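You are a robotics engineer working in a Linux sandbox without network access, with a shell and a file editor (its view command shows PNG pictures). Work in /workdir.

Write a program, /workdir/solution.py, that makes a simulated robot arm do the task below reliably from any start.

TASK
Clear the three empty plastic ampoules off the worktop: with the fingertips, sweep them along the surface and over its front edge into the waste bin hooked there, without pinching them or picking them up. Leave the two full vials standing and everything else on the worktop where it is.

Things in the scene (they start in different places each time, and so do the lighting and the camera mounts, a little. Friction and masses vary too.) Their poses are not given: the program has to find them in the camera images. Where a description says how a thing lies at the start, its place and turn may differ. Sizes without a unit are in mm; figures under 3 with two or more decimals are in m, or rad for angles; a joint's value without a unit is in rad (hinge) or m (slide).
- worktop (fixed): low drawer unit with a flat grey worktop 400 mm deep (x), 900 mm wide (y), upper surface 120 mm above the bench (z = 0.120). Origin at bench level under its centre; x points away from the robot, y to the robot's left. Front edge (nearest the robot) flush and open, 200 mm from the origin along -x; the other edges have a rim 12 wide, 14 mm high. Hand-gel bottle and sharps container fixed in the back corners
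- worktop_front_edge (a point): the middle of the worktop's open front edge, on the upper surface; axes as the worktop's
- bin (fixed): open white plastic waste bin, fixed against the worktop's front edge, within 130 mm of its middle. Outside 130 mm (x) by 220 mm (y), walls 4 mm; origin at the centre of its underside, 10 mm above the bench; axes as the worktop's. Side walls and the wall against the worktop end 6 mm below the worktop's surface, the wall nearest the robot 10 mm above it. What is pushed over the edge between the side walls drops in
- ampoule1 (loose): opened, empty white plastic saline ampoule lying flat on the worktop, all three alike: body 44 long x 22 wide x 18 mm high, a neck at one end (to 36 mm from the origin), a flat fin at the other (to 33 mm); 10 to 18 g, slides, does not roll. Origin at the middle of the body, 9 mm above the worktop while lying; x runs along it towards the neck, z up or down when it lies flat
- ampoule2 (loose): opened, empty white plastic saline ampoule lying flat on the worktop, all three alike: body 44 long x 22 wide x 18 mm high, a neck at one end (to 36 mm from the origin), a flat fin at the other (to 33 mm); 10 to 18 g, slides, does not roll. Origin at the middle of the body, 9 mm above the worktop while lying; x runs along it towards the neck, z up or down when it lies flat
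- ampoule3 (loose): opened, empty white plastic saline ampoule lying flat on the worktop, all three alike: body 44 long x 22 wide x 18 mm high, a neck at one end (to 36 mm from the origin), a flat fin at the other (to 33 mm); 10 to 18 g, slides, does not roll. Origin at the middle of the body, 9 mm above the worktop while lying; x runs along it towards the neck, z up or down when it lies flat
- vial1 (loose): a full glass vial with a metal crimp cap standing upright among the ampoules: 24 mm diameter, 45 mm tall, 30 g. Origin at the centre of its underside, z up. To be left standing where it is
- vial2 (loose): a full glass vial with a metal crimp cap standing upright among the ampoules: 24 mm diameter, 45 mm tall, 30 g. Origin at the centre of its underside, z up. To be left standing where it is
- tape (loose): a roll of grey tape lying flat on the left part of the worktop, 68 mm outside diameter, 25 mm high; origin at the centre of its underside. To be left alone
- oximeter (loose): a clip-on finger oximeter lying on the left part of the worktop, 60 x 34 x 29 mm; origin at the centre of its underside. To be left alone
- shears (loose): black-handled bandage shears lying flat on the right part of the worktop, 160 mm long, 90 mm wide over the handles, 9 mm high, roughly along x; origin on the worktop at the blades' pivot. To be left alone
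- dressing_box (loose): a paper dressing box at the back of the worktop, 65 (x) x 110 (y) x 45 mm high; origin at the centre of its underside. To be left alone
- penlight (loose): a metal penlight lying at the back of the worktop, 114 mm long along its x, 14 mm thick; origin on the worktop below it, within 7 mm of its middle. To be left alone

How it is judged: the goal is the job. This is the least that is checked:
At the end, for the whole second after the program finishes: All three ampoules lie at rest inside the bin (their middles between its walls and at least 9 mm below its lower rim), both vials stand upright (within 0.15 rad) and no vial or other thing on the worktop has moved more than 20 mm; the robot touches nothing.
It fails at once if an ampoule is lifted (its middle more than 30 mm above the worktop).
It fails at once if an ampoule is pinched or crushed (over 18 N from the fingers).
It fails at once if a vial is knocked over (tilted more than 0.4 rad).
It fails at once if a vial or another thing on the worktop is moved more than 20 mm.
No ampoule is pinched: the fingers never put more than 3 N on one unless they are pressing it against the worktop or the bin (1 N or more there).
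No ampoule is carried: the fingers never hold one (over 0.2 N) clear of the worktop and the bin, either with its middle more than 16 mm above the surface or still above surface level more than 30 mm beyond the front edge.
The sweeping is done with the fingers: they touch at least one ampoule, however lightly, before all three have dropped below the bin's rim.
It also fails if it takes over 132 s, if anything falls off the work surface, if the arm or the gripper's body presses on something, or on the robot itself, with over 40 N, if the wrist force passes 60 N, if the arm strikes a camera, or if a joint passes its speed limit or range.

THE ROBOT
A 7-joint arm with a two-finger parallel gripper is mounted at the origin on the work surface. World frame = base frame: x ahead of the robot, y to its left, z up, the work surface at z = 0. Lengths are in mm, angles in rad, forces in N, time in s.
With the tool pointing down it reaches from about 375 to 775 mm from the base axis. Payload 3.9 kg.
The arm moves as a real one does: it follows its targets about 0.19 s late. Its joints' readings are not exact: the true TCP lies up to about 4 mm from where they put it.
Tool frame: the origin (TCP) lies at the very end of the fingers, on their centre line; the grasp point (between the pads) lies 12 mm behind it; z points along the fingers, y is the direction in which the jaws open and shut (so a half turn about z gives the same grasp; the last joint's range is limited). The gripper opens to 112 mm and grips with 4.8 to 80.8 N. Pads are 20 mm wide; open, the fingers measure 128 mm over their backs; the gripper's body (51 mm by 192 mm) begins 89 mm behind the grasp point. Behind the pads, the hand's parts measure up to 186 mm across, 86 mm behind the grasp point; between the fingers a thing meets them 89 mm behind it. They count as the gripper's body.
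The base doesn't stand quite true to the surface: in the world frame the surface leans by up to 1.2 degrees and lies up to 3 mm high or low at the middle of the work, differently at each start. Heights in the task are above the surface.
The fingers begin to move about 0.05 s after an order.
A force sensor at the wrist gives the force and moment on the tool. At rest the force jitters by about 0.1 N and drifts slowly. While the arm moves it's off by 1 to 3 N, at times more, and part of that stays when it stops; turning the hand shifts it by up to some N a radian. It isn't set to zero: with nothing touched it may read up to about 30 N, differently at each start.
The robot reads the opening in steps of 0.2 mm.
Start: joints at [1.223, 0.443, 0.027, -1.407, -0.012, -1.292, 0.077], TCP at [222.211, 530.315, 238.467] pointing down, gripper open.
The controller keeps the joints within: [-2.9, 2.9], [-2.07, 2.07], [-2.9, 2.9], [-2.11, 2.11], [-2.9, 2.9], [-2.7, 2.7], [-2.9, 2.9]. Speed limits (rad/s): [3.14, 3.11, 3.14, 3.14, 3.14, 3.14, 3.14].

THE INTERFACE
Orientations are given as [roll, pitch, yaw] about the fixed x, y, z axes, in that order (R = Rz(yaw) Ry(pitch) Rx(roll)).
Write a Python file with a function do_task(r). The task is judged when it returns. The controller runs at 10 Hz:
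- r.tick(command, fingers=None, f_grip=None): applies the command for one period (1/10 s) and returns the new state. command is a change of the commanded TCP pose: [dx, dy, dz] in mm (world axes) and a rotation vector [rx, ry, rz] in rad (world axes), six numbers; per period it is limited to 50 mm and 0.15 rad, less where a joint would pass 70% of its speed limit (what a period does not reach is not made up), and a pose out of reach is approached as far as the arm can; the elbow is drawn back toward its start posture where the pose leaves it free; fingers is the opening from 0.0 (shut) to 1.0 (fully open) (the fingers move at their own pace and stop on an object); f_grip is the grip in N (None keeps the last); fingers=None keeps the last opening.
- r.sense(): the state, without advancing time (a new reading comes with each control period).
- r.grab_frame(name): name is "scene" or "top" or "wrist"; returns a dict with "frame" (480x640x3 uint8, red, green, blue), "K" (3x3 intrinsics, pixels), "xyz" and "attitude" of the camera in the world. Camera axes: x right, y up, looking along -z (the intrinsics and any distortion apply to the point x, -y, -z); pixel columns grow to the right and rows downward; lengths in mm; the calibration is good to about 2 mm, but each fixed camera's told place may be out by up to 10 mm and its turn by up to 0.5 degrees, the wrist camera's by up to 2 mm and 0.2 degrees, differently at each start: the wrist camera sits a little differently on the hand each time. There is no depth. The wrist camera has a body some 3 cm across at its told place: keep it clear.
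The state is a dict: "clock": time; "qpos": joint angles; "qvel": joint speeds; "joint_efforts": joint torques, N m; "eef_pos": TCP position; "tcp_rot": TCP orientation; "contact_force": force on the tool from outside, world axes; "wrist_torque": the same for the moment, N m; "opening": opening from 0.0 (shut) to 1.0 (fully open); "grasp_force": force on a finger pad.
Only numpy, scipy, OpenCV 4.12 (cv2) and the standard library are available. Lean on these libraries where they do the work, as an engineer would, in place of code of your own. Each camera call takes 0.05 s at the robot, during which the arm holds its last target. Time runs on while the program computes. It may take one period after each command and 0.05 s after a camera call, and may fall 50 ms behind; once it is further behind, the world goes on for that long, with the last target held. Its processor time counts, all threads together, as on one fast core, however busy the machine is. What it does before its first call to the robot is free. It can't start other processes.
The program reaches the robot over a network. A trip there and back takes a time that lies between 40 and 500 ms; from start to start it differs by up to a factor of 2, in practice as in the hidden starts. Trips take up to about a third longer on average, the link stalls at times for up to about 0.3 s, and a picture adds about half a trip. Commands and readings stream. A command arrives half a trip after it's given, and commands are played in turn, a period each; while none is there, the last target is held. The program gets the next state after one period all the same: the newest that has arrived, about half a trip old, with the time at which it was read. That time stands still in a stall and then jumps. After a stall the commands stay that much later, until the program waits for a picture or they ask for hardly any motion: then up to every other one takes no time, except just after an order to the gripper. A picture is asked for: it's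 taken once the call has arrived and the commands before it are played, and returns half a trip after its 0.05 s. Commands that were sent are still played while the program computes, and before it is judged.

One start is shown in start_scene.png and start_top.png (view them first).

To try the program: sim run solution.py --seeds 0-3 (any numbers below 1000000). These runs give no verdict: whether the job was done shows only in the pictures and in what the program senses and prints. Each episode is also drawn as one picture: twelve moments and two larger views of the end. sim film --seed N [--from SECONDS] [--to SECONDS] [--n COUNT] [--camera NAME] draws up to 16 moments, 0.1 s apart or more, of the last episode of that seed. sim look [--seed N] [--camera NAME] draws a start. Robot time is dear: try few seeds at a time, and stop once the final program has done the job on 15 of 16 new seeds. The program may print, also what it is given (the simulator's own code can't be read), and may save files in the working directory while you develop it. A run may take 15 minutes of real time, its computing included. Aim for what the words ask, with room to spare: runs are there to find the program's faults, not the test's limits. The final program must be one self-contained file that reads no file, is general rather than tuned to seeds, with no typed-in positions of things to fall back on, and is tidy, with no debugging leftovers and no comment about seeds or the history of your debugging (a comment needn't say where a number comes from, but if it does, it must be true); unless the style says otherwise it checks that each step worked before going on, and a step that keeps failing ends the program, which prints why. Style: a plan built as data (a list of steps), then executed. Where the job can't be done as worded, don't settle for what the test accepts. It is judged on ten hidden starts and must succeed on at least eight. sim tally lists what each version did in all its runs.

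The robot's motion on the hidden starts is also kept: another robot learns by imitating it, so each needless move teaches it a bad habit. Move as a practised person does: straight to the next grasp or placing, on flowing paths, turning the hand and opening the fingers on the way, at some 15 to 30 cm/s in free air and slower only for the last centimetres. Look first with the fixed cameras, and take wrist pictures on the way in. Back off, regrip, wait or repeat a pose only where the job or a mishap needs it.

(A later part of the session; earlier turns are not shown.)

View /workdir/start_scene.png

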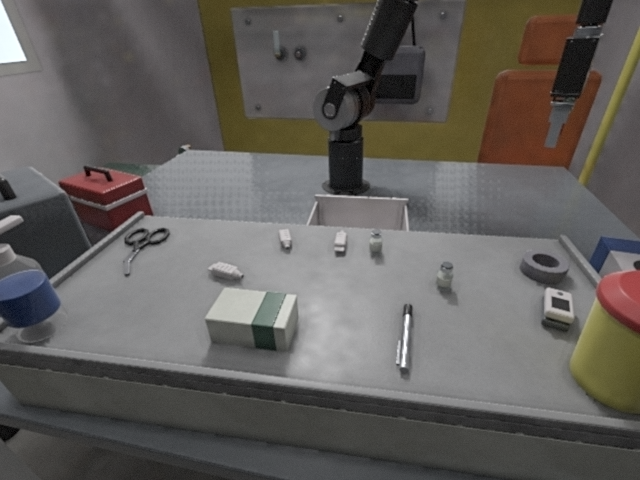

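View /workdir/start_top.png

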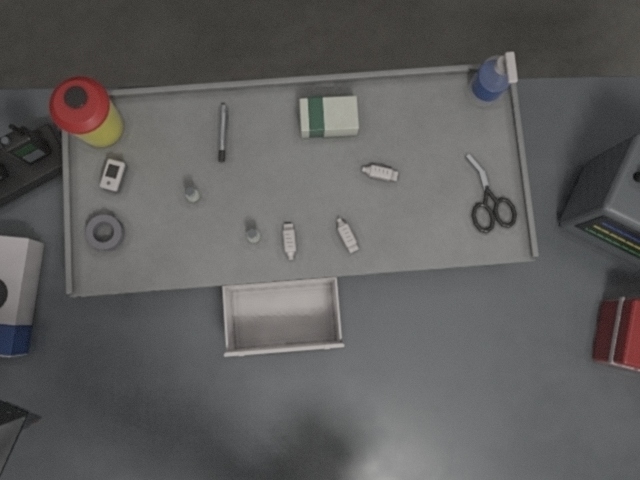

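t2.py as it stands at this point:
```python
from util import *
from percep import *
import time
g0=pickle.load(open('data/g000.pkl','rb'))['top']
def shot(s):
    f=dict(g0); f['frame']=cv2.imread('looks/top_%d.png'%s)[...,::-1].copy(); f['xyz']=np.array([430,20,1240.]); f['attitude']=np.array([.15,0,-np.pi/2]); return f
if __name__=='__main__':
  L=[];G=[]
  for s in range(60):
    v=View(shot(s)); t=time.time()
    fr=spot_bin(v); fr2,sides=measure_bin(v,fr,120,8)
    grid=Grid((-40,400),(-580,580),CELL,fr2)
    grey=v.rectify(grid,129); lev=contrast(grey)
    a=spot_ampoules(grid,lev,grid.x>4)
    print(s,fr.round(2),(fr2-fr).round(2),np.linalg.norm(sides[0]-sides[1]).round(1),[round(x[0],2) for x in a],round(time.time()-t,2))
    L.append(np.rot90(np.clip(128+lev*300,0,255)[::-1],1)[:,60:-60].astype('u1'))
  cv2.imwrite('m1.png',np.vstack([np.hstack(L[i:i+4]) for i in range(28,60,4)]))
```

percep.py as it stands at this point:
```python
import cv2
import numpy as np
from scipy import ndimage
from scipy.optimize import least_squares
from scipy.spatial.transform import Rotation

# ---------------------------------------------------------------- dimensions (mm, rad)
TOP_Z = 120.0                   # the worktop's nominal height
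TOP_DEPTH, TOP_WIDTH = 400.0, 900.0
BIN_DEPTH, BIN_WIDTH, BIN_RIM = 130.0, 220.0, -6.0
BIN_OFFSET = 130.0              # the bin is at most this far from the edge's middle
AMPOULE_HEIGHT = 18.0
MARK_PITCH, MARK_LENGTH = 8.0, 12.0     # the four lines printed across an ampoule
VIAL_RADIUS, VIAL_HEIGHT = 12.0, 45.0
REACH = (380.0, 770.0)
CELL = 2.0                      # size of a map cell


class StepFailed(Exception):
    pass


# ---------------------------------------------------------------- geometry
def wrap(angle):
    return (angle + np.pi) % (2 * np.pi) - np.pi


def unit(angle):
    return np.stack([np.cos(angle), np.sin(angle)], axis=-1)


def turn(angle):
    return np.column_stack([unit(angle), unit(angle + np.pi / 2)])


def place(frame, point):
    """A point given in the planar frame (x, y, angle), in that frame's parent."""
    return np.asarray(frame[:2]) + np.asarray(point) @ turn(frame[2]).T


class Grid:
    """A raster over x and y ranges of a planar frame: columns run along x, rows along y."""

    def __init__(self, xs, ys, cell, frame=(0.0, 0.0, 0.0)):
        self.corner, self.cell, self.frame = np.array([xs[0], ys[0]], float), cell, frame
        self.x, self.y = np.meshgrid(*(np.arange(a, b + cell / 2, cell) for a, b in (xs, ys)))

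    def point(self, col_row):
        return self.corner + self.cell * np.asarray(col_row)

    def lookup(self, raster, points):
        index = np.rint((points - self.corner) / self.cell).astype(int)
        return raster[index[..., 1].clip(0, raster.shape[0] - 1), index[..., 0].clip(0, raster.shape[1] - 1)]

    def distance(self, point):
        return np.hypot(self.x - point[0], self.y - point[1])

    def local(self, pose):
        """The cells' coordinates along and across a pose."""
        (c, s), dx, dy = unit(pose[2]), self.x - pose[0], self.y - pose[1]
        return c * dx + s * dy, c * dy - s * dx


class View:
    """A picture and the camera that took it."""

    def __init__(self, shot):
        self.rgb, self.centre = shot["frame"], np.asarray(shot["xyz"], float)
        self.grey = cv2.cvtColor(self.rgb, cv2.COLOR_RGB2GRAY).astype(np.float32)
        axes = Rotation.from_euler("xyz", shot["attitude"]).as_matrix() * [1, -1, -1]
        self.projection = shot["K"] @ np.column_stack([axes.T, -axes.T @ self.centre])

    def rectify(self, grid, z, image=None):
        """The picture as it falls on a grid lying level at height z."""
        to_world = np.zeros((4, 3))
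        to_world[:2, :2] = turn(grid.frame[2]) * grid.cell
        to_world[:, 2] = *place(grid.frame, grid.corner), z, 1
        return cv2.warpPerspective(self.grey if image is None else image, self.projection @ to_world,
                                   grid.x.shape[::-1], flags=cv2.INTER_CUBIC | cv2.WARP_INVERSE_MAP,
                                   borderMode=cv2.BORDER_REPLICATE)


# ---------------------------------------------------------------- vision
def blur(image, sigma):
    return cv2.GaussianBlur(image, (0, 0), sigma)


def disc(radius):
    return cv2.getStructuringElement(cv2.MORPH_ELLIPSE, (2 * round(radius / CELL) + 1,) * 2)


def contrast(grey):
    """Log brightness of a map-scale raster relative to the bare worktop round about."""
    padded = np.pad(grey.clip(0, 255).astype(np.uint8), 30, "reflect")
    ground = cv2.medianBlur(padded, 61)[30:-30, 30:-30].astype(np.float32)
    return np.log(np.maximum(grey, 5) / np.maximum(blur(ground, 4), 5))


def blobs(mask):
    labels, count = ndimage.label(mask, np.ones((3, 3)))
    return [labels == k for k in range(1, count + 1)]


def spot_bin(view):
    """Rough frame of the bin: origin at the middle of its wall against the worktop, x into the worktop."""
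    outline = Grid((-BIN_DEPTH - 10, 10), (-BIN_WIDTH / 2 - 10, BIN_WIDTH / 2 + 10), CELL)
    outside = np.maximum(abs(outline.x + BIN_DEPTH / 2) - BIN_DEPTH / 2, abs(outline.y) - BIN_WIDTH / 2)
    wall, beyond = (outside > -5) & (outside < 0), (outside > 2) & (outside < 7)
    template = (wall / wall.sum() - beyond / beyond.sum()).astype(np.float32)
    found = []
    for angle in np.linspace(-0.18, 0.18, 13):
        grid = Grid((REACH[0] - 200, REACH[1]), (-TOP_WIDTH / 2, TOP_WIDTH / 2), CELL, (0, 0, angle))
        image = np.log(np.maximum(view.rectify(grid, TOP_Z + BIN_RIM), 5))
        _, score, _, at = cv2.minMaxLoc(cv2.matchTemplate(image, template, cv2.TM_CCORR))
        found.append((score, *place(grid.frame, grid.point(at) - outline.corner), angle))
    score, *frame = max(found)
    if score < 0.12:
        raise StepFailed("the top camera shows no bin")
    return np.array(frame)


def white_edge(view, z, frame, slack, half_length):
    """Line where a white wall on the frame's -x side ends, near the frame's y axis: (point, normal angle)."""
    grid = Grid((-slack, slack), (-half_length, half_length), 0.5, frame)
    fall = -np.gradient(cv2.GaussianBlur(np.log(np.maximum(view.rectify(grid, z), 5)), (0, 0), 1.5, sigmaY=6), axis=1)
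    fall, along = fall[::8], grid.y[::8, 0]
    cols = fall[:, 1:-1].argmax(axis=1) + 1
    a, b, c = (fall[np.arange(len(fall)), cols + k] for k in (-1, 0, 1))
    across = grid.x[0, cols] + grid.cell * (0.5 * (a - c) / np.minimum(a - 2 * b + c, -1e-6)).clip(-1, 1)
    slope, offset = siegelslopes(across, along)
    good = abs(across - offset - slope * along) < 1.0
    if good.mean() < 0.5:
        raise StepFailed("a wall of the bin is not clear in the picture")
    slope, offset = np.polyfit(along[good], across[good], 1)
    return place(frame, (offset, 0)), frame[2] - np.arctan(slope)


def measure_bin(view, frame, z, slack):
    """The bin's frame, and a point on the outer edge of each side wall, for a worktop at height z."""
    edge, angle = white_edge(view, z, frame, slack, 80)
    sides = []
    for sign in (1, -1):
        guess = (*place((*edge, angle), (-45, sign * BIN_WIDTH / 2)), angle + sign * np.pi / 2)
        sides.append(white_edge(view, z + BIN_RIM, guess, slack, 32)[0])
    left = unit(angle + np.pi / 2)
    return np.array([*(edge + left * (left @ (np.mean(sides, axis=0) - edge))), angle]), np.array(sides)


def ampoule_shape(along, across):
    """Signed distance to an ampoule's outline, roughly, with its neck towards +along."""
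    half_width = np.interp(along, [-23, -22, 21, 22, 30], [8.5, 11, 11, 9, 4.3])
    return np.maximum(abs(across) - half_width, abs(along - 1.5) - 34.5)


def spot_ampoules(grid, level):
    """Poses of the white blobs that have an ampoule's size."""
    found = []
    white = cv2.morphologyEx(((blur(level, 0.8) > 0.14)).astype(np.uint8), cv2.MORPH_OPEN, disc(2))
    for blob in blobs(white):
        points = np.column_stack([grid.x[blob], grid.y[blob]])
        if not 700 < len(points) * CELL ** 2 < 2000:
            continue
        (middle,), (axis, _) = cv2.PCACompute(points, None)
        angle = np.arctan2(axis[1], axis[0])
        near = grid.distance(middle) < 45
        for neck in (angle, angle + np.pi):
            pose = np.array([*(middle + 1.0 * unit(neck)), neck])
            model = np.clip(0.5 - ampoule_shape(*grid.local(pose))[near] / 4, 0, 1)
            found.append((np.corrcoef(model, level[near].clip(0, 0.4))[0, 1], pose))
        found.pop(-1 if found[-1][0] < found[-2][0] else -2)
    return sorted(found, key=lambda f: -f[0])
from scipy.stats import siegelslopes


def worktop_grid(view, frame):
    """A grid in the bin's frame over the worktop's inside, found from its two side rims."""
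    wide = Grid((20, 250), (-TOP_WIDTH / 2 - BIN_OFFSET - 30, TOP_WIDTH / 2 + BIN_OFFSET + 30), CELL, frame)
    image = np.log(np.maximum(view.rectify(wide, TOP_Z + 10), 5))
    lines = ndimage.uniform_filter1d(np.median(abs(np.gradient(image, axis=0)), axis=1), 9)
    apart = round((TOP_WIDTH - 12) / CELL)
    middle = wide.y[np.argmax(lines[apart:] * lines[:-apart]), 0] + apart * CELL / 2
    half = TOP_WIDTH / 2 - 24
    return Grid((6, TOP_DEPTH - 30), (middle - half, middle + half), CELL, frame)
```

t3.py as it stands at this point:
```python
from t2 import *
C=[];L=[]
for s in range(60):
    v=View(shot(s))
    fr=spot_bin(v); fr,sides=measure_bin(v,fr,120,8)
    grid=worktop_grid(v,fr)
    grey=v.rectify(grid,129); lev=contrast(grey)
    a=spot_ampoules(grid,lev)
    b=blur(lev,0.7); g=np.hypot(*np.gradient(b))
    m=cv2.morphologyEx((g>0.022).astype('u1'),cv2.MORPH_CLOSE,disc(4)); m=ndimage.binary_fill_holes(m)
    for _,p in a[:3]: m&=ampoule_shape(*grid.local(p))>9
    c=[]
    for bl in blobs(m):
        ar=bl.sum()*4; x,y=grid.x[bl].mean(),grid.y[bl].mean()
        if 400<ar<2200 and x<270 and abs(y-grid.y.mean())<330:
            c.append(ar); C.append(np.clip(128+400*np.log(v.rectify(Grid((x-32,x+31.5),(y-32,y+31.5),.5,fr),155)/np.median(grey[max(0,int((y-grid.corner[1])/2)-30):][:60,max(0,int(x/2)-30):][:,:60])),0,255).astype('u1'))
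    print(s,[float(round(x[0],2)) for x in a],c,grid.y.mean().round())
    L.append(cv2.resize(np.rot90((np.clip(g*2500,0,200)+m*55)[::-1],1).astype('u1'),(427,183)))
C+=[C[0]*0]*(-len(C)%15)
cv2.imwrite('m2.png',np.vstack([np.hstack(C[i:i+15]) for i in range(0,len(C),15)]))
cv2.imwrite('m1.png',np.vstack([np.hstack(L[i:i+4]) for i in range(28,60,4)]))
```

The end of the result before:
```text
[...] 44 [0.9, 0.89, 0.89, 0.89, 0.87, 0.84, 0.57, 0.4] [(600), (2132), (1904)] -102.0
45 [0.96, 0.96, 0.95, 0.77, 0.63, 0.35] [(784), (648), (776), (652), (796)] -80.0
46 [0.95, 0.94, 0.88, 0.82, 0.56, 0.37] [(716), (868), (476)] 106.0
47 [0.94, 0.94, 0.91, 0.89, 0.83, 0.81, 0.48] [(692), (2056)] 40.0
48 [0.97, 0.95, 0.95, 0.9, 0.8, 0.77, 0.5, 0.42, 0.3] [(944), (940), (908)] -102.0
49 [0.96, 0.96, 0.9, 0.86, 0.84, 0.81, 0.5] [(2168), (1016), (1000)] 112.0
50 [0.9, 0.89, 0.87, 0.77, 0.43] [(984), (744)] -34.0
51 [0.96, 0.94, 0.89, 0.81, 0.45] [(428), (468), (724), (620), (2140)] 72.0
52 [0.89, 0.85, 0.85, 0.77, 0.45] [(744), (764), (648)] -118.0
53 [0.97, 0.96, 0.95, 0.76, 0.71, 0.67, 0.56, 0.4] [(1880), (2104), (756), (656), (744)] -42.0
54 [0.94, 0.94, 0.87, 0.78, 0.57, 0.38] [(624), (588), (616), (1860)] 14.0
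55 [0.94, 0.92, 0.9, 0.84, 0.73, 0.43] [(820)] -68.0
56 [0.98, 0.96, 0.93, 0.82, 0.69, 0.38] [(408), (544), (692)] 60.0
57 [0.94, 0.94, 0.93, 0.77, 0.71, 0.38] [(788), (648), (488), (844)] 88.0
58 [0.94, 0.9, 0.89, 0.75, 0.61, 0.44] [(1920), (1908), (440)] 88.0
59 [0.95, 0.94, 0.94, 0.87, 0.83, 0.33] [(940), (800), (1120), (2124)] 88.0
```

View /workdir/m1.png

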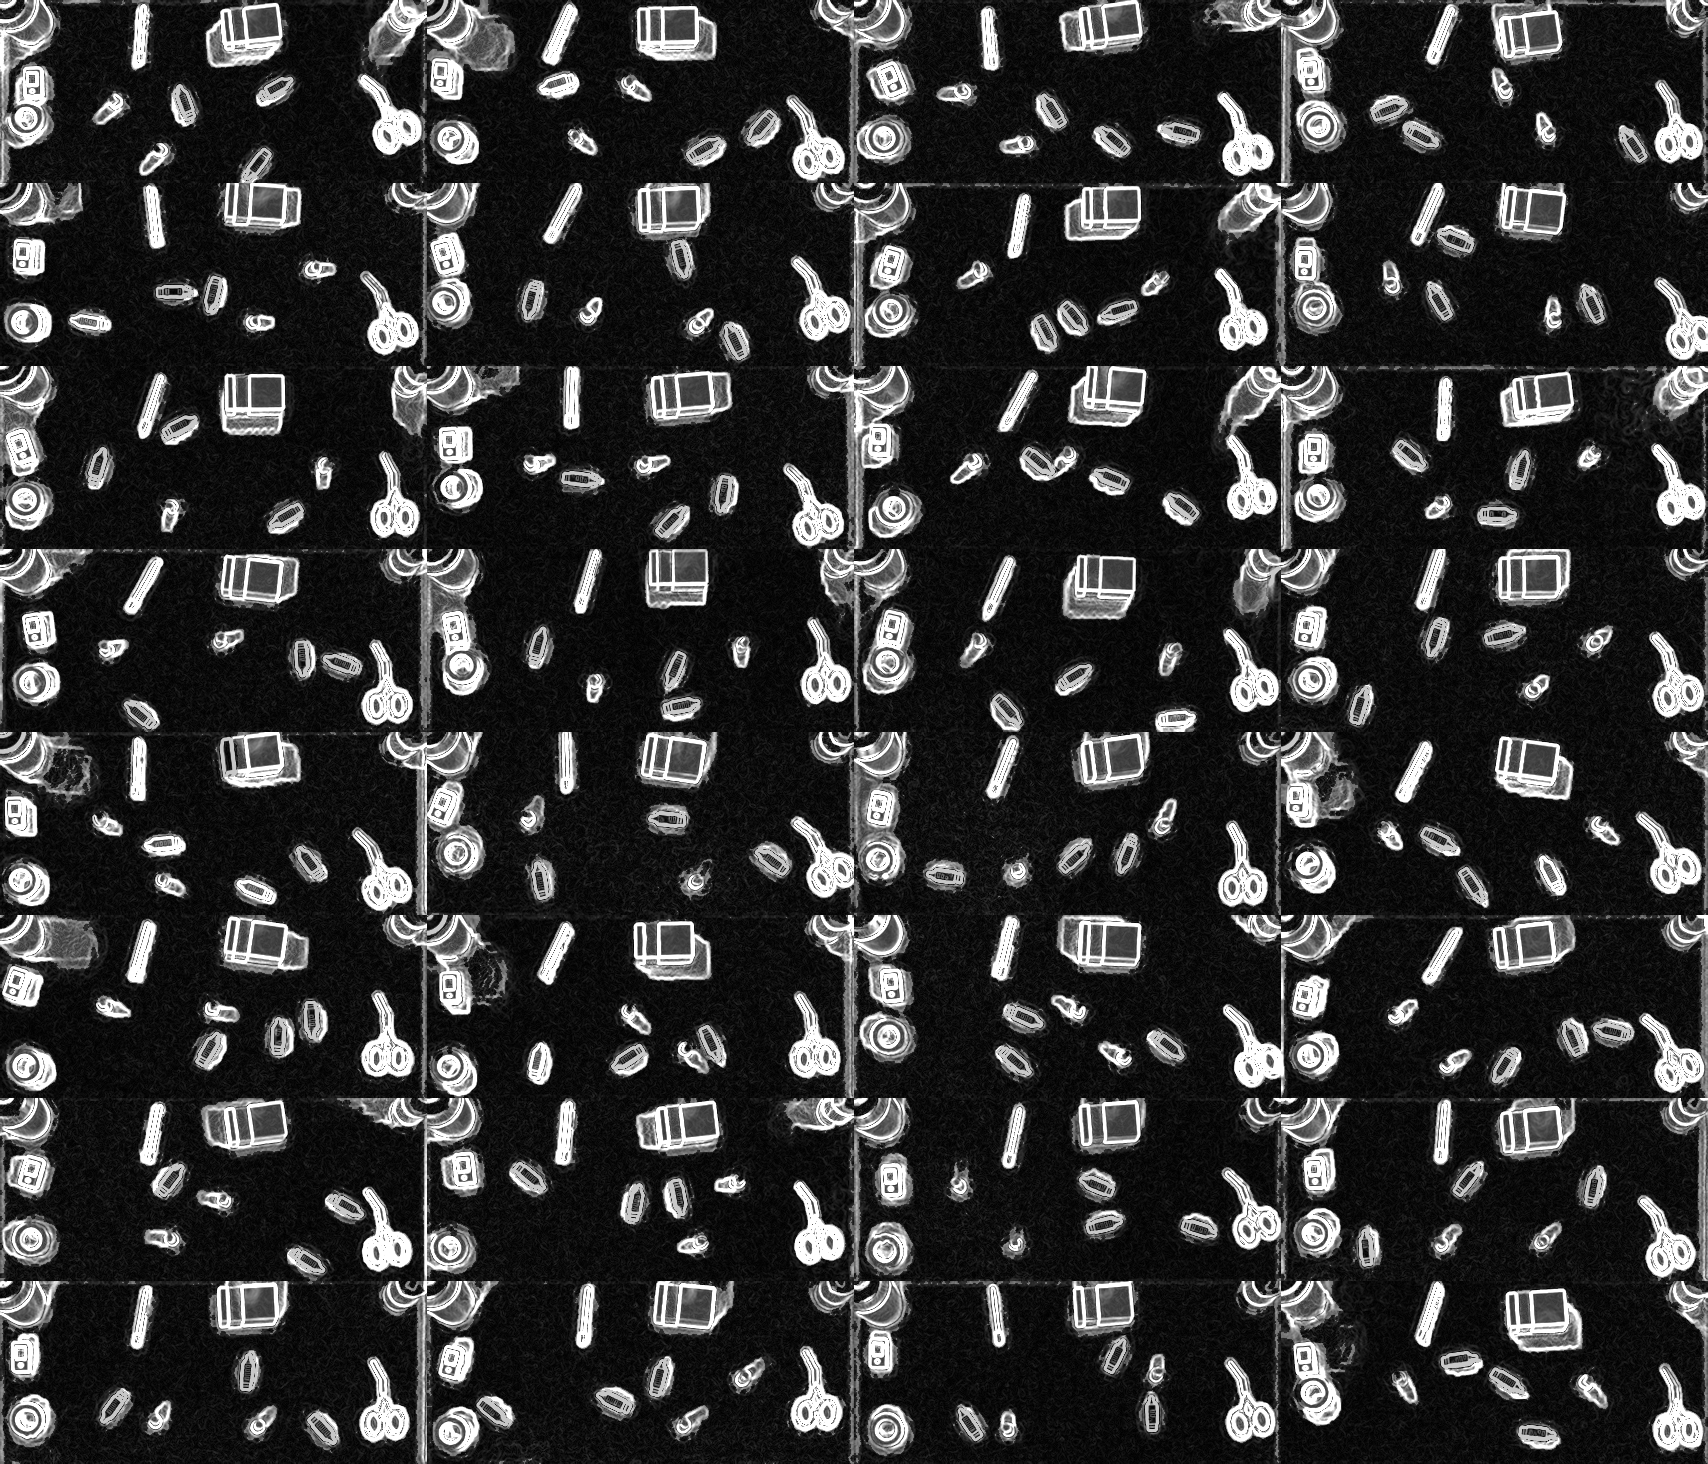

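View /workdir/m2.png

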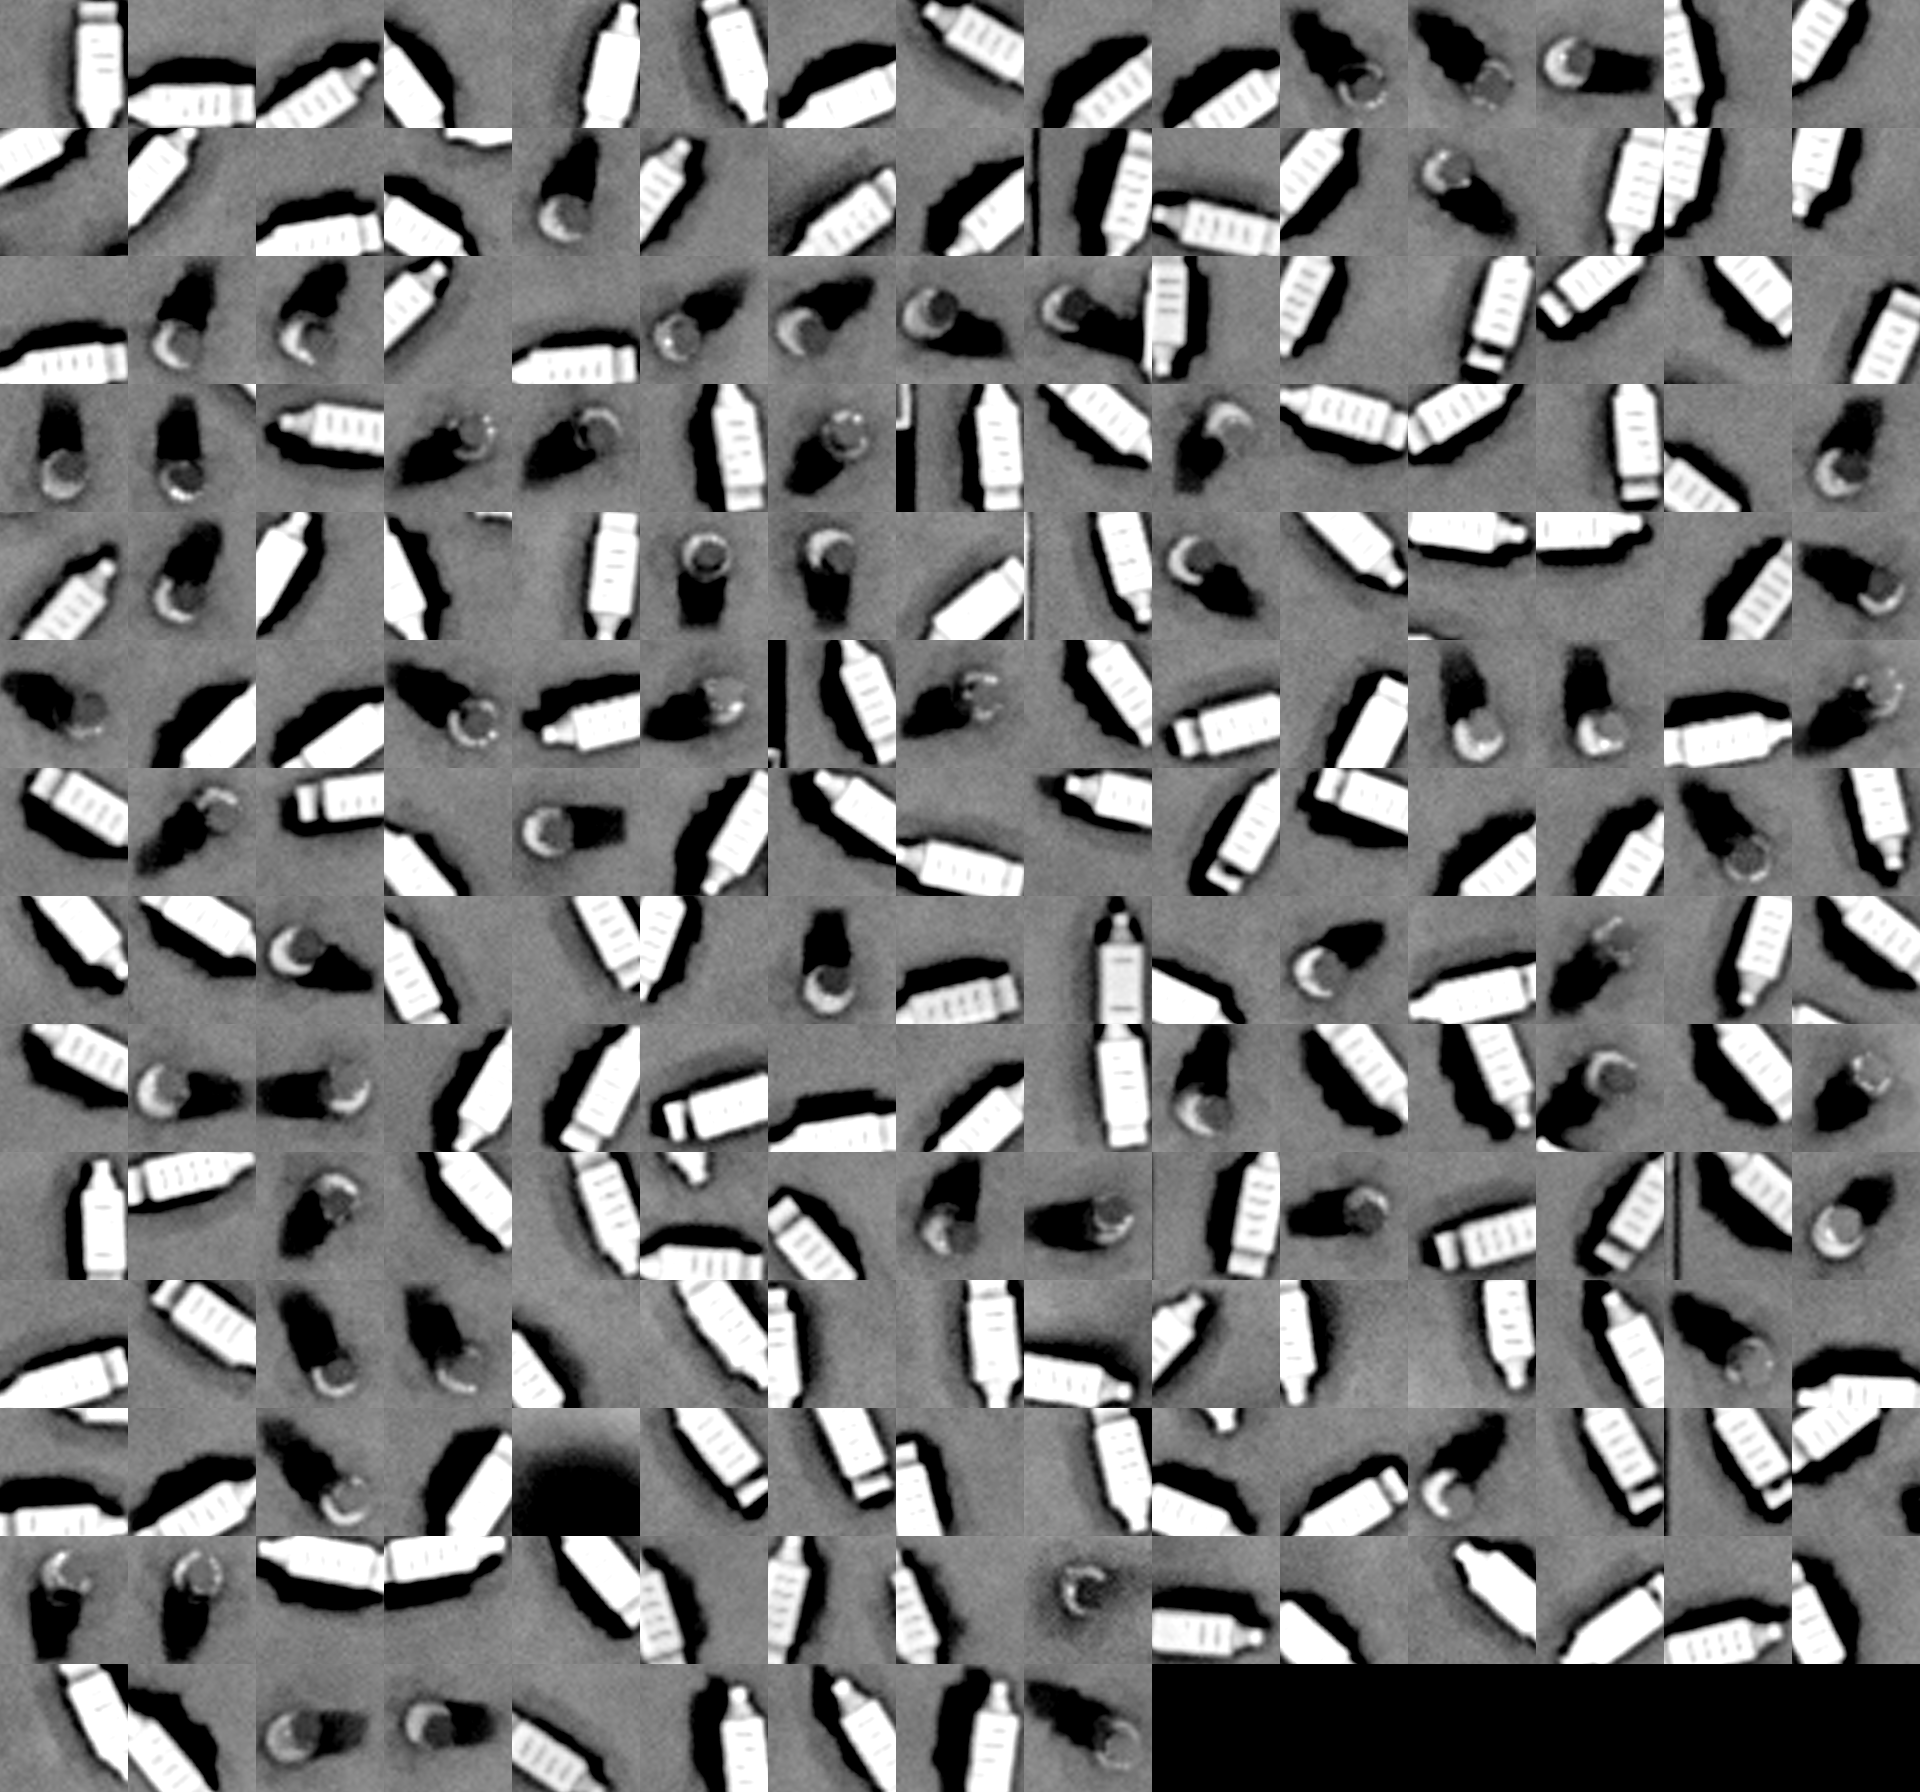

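```bash
cd /workdir; python3 - <<'E'
s=open('percep.py').read()
a=s.index('def spot_ampoules'); b=s.index('from scipy.stats')
s=s[:a]+'''def spot_ampoules(grid, level):
    """Poses of the white blobs that have an ampoule's outline, best first."""
    found = []
    white = cv2.morphologyEx((blur(level, 0.8) > 0.13).astype(np.uint8), cv2.MORPH_CLOSE, disc(2))
    for blob in blobs(cv2.morphologyEx(white, cv2.MORPH_OPEN, disc(2))):
        points = np.column_stack([grid.x[blob], grid.y[blob]])
        if not 700 < len(points) * CELL ** 2 < 2000:
            continue
        (middle,), (axis, _) = cv2.PCACompute(points, None)
        angle = np.arctan2(axis[1], axis[0])
        fits = []
        for neck in (angle, angle + np.pi):
            pose = np.array([*(middle + unit(neck)), neck])
            inside = ampoule_outline(*grid.local(pose)) < 0
            fits.append(((inside & blob).sum() / (inside | blob).sum(), pose))
        found.append(max(fits, key=lambda fit: fit[0]))
    return sorted(found, key=lambda f: -f[0])


def spot_vials(grid, level, ampoules):
    """Places of the two best light discs of a vial's size that stand by themselves."""
    def ring(image, radius):
        return np.array([ndimage.shift(image, step[::-1] * radius / CELL, order=1)
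                         for step in unit(np.arange(16) * np.pi / 8)])
    smooth = blur(level, 0.6)
    for pose in ampoules:
        smooth[ampoule_outline(*grid.local(pose)) < 5] = 0
    score = np.tanh((ring(smooth, VIAL_RADIUS - 2) - ring(smooth, VIAL_RADIUS + 3)) / 0.15).mean(axis=0)
    score *= (abs(ring(smooth, 30)) < 0.12).mean(axis=0) >= 0.5
    score *= cv2.erode(smooth, disc(22)) > -0.75
    for pose in ampoules:
        score[ampoule_outline(*grid.local(pose)) < VIAL_RADIUS + 2] = 0
    vials = []
    for _ in range(3):
        _, best, _, at = cv2.minMaxLoc(score)
        vials.append((best, grid.point(at)))
        score[grid.distance(grid.point(at)) < 40] = 0
    return vials


def spot_clutter(grid, level, ampoules, vials):
    """Mask of everything else on the worktop, less the shadows of the ampoules and vials."""
    known = np.min([ampoule_outline(*grid.local(pose)) for pose in ampoules]
                   + [grid.distance(vial) - VIAL_RADIUS for vial in vials], axis=0)
    marked = ((level > 0.15) | (level < -0.22)) & (known > 5)
    clutter = np.zeros_like(marked)
    for blob in blobs(cv2.morphologyEx(marked.astype(np.uint8), cv2.MORPH_CLOSE, disc(4))):
        if blob.sum() > 10 and known[blob].max() > 45 or known[blob].min() > 12 and blob.sum() > 10:
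            clutter |= blob
    return ndimage.binary_fill_holes(clutter)


'''+s[b:]
s=s.replace('ampoule_shape','ampoule_outline')
open('percep.py','w').write(s)
E
cat > t3.py <<'E'
from t2 import *
C=[];L=[]
for s in range(60):
    v=View(shot(s))
    fr=spot_bin(v); fr,sides=measure_bin(v,fr,120,8)
    grid=worktop_grid(v,fr)
    grey=v.rectify(grid,129); lev=contrast(grey)
    a=spot_ampoules(grid,lev); A=[p for _,p in a[:3]]
    vi=spot_vials(grid,lev,A); V=[p for _,p in vi[:2]]
    m=spot_clutter(grid,lev,A,V)
    print(s,[float(round(x[0],2)) for x in a],[float(round(x[0],2)) for x in vi])
    im=np.repeat(np.clip(128+lev*200,0,255)[...,None],3,2).astype('u1'); im[m,2]=220
    for p in A: im[abs(ampoule_outline(*grid.local(p))-1)<1]=(0,255,0)
    for p in V: im[abs(grid.distance(p)-14)<1]=(0,255,255)
    L.append(cv2.resize(np.rot90(im[::-1],1),(427,183)))
cv2.imwrite('m1.png',np.vstack([np.hstack(L[i:i+4]) for i in range(0,32,4)]))
cv2.imwrite('m2.png',np.vstack([np.hstack(L[i:i+4]) for i in range(32,60,4)]))
E
python3 t3.py
```

View /workdir/m1.png

View /workdir/m2.png

```text
0 [0.9, 0.85, 0.81, 0.72, 0.3] [0.76, 0.75, 0.72]
1 [0.94, 0.93, 0.92, 0.78, 0.64, 0.33] [0.93, 0.88, 0.74]
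2 [0.92, 0.89, 0.82, 0.81, 0.79, 0.32] [0.8, 0.8, 0.77]
3 [0.83, 0.83, 0.82, 0.82, 0.79, 0.71, 0.71, 0.33] [0.79, 0.71, 0.7]
4 [0.9, 0.88, 0.84, 0.69, 0.34] [0.79, 0.73, 0.73]
5 [0.94, 0.91, 0.9, 0.82, 0.32] [0.74, 0.71, 0.66]
6 [0.85, 0.84, 0.77, 0.66, 0.6, 0.3] [0.73, 0.7, 0.63]
7 [0.84, 0.83, 0.81, 0.8, 0.74, 0.65, 0.36] [0.71, 0.61, 0.55]
8 [0.91, 0.91, 0.87, 0.71, 0.38] [0.83, 0.82, 0.65]
9 [0.9, 0.86, 0.82, 0.79, 0.69, 0.37] [0.77, 0.66, 0.55]
10 [0.84, 0.83, 0.82, 0.75, 0.6, 0.48] [0.71, 0.7, 0.61]
11 [0.84, 0.8, 0.76, 0.68, 0.36] [0.62, 0.59, 0.59]
12 [0.88, 0.72, 0.71, 0.71, 0.65, 0.37, 0.37] [0.83, 0.63, 0.62]
13 [0.86, 0.81, 0.81, 0.78, 0.7] [0.79, 0.77, 0.73]
14 [0.84, 0.78, 0.77, 0.71, 0.66, 0.32] [0.76, 0.66, 0.61]
15 [0.87, 0.87, 0.8, 0.74, 0.64, 0.55, 0.38, 0.38] [0.74, 0.65, 0.63]
16 [0.82, 0.81, 0.73, 0.7, 0.58, 0.4] [0.71, 0.62, 0.59]
17 [0.89, 0.81, 0.8, 0.77, 0.48] [0.76, 0.72, 0.69]
18 [0.94, 0.9, 0.9, 0.72, 0.35] [0.85, 0.83, 0.71]
19 [0.92, 0.86, 0.85, 0.8, 0.62, 0.52, 0.42, 0.35] [0.77, 0.63, 0.61]
20 [0.95, 0.91, 0.89, 0.68, 0.37] [0.81, 0.69, 0.62]
21 [0.82, 0.78, 0.75, 0.74, 0.65, 0.63, 0.58, 0.33] [0.77, 0.76, 0.67]
22 [0.95, 0.93, 0.88, 0.82, 0.81, 0.73, 0.4] [0.75, 0.73, 0.71]
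23 [0.85, 0.85, 0.84, 0.79, 0.68, 0.66, 0.59, 0.32] [0.84, 0.73, 0.54]
24 [0.96, 0.93, 0.89, 0.86, 0.82, 0.31] [0.83, 0.79, 0.77]
25 [0.75, 0.69, 0.68, 0.67, 0.65, 0.38] [0.78, 0.77, 0.68]
26 [0.93, 0.92, 0.9, 0.75, 0.61, 0.33] [0.8, 0.79, 0.77]
27 [0.88, 0.88, 0.85, 0.75, 0.64, 0.33] [0.64, 0.64, 0.59]
28 [0.84, 0.84, 0.75, 0.74, 0.7, 0.61, 0.42] [0.81, 0.76, 0.63]
29 [0.93, 0.89, 0.83, 0.8, 0.79, 0.72] [0.75, 0.69, 0.67]
30 [0.9, 0.89, 0.86, 0.74, 0.52, 0.39] [0.85, 0.83, 0.74]
31 [0.95, 0.86, 0.84, 0.71, 0.37] [0.86, 0.82, 0.74]
32 [0.84, 0.76, 0.76, 0.7, 0.58] [0.78, 0.71, 0.7]
33 [0.96, 0.93, 0.92, 0.74, 0.63, 0.31] [0.81, 0.78, 0.77]
34 [0.82, 0.82, 0.75, 0.7, 0.66, 0.61, 0.52, 0.37, 0.36] [0.81, 0.61, 0.59]
35 [0.95, 0.88, 0.87, 0.71, 0.34] [0.78, 0.77, 0.72]
36 [0.9, 0.89, 0.84, 0.71, 0.32] [0.71, 0.66, 0.66]
37 [0.92, 0.91, 0.88, 0.82, 0.35] [0.79, 0.76, 0.73]
38 [0.88, 0.82, 0.81, 0.75, 0.68, 0.65, 0.31] [0.78, 0.74, 0.73]
39 [0.87, 0.81, 0.78, 0.69, 0.67, 0.66, 0.55, 0.4, 0.36] [0.66, 0.6, 0.57]
40 [0.88, 0.87, 0.72, 0.67, 0.44] [0.78, 0.54, 0.53]
41 [0.84, 0.78, 0.73, 0.58, 0.32] [0.7, 0.55, 0.55]
42 [0.84, 0.82, 0.66, 0.65, 0.64, 0.33] [0.78, 0.68, 0.58]
43 [0.94, 0.93, 0.9, 0.76, 0.64, 0.31] [0.85, 0.84, 0.74]
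44 [0.84, 0.8, 0.77, 0.77, 0.74, 0.7, 0.52, 0.37] [0.8, 0.78, 0.54]
45 [0.95, 0.92, 0.87, 0.7, 0.33] [0.78, 0.74, 0.74]
46 [0.88, 0.87, 0.75, 0.72, 0.32] [0.81, 0.8, 0.79]
47 [0.87, 0.87, 0.82, 0.78, 0.78, 0.7, 0.36] [0.79, 0.77, 0.76]
48 [0.94, 0.93, 0.87, 0.81, 0.76, 0.6, 0.56, 0.45, 0.33] [0.8, 0.75, 0.71]
49 [0.9, 0.9, 0.83, 0.81, 0.8, 0.72, 0.67, 0.38] [0.75, 0.74, 0.73]
50 [0.84, 0.78, 0.75, 0.72, 0.39] [0.88, 0.77, 0.76]
51 [0.92, 0.89, 0.84, 0.78, 0.53, 0.33] [0.77, 0.77, 0.76]
52 [0.93, 0.72, 0.68, 0.68, 0.38] [0.69, 0.57, 0.54]
53 [0.94, 0.91, 0.88, 0.74, 0.7, 0.53, 0.44, 0.36] [0.79, 0.77, 0.67]
54 [0.86, 0.83, 0.81, 0.71, 0.61, 0.37] [0.77, 0.69, 0.68]
55 [0.85, 0.83, 0.82, 0.79, 0.62, 0.34] [0.78, 0.76, 0.73]
56 [0.94, 0.9, 0.87, 0.75, 0.62, 0.31] [0.86, 0.8, 0.78]
57 [0.9, 0.88, 0.84, 0.68, 0.61, 0.32] [0.75, 0.7, 0.7]
58 [0.79, 0.73, 0.72, 0.7, 0.62, 0.4] [0.72, 0.67, 0.67]
59 [0.88, 0.86, 0.85, 0.82, 0.78, 0.3] [0.91, 0.77, 0.76]
```

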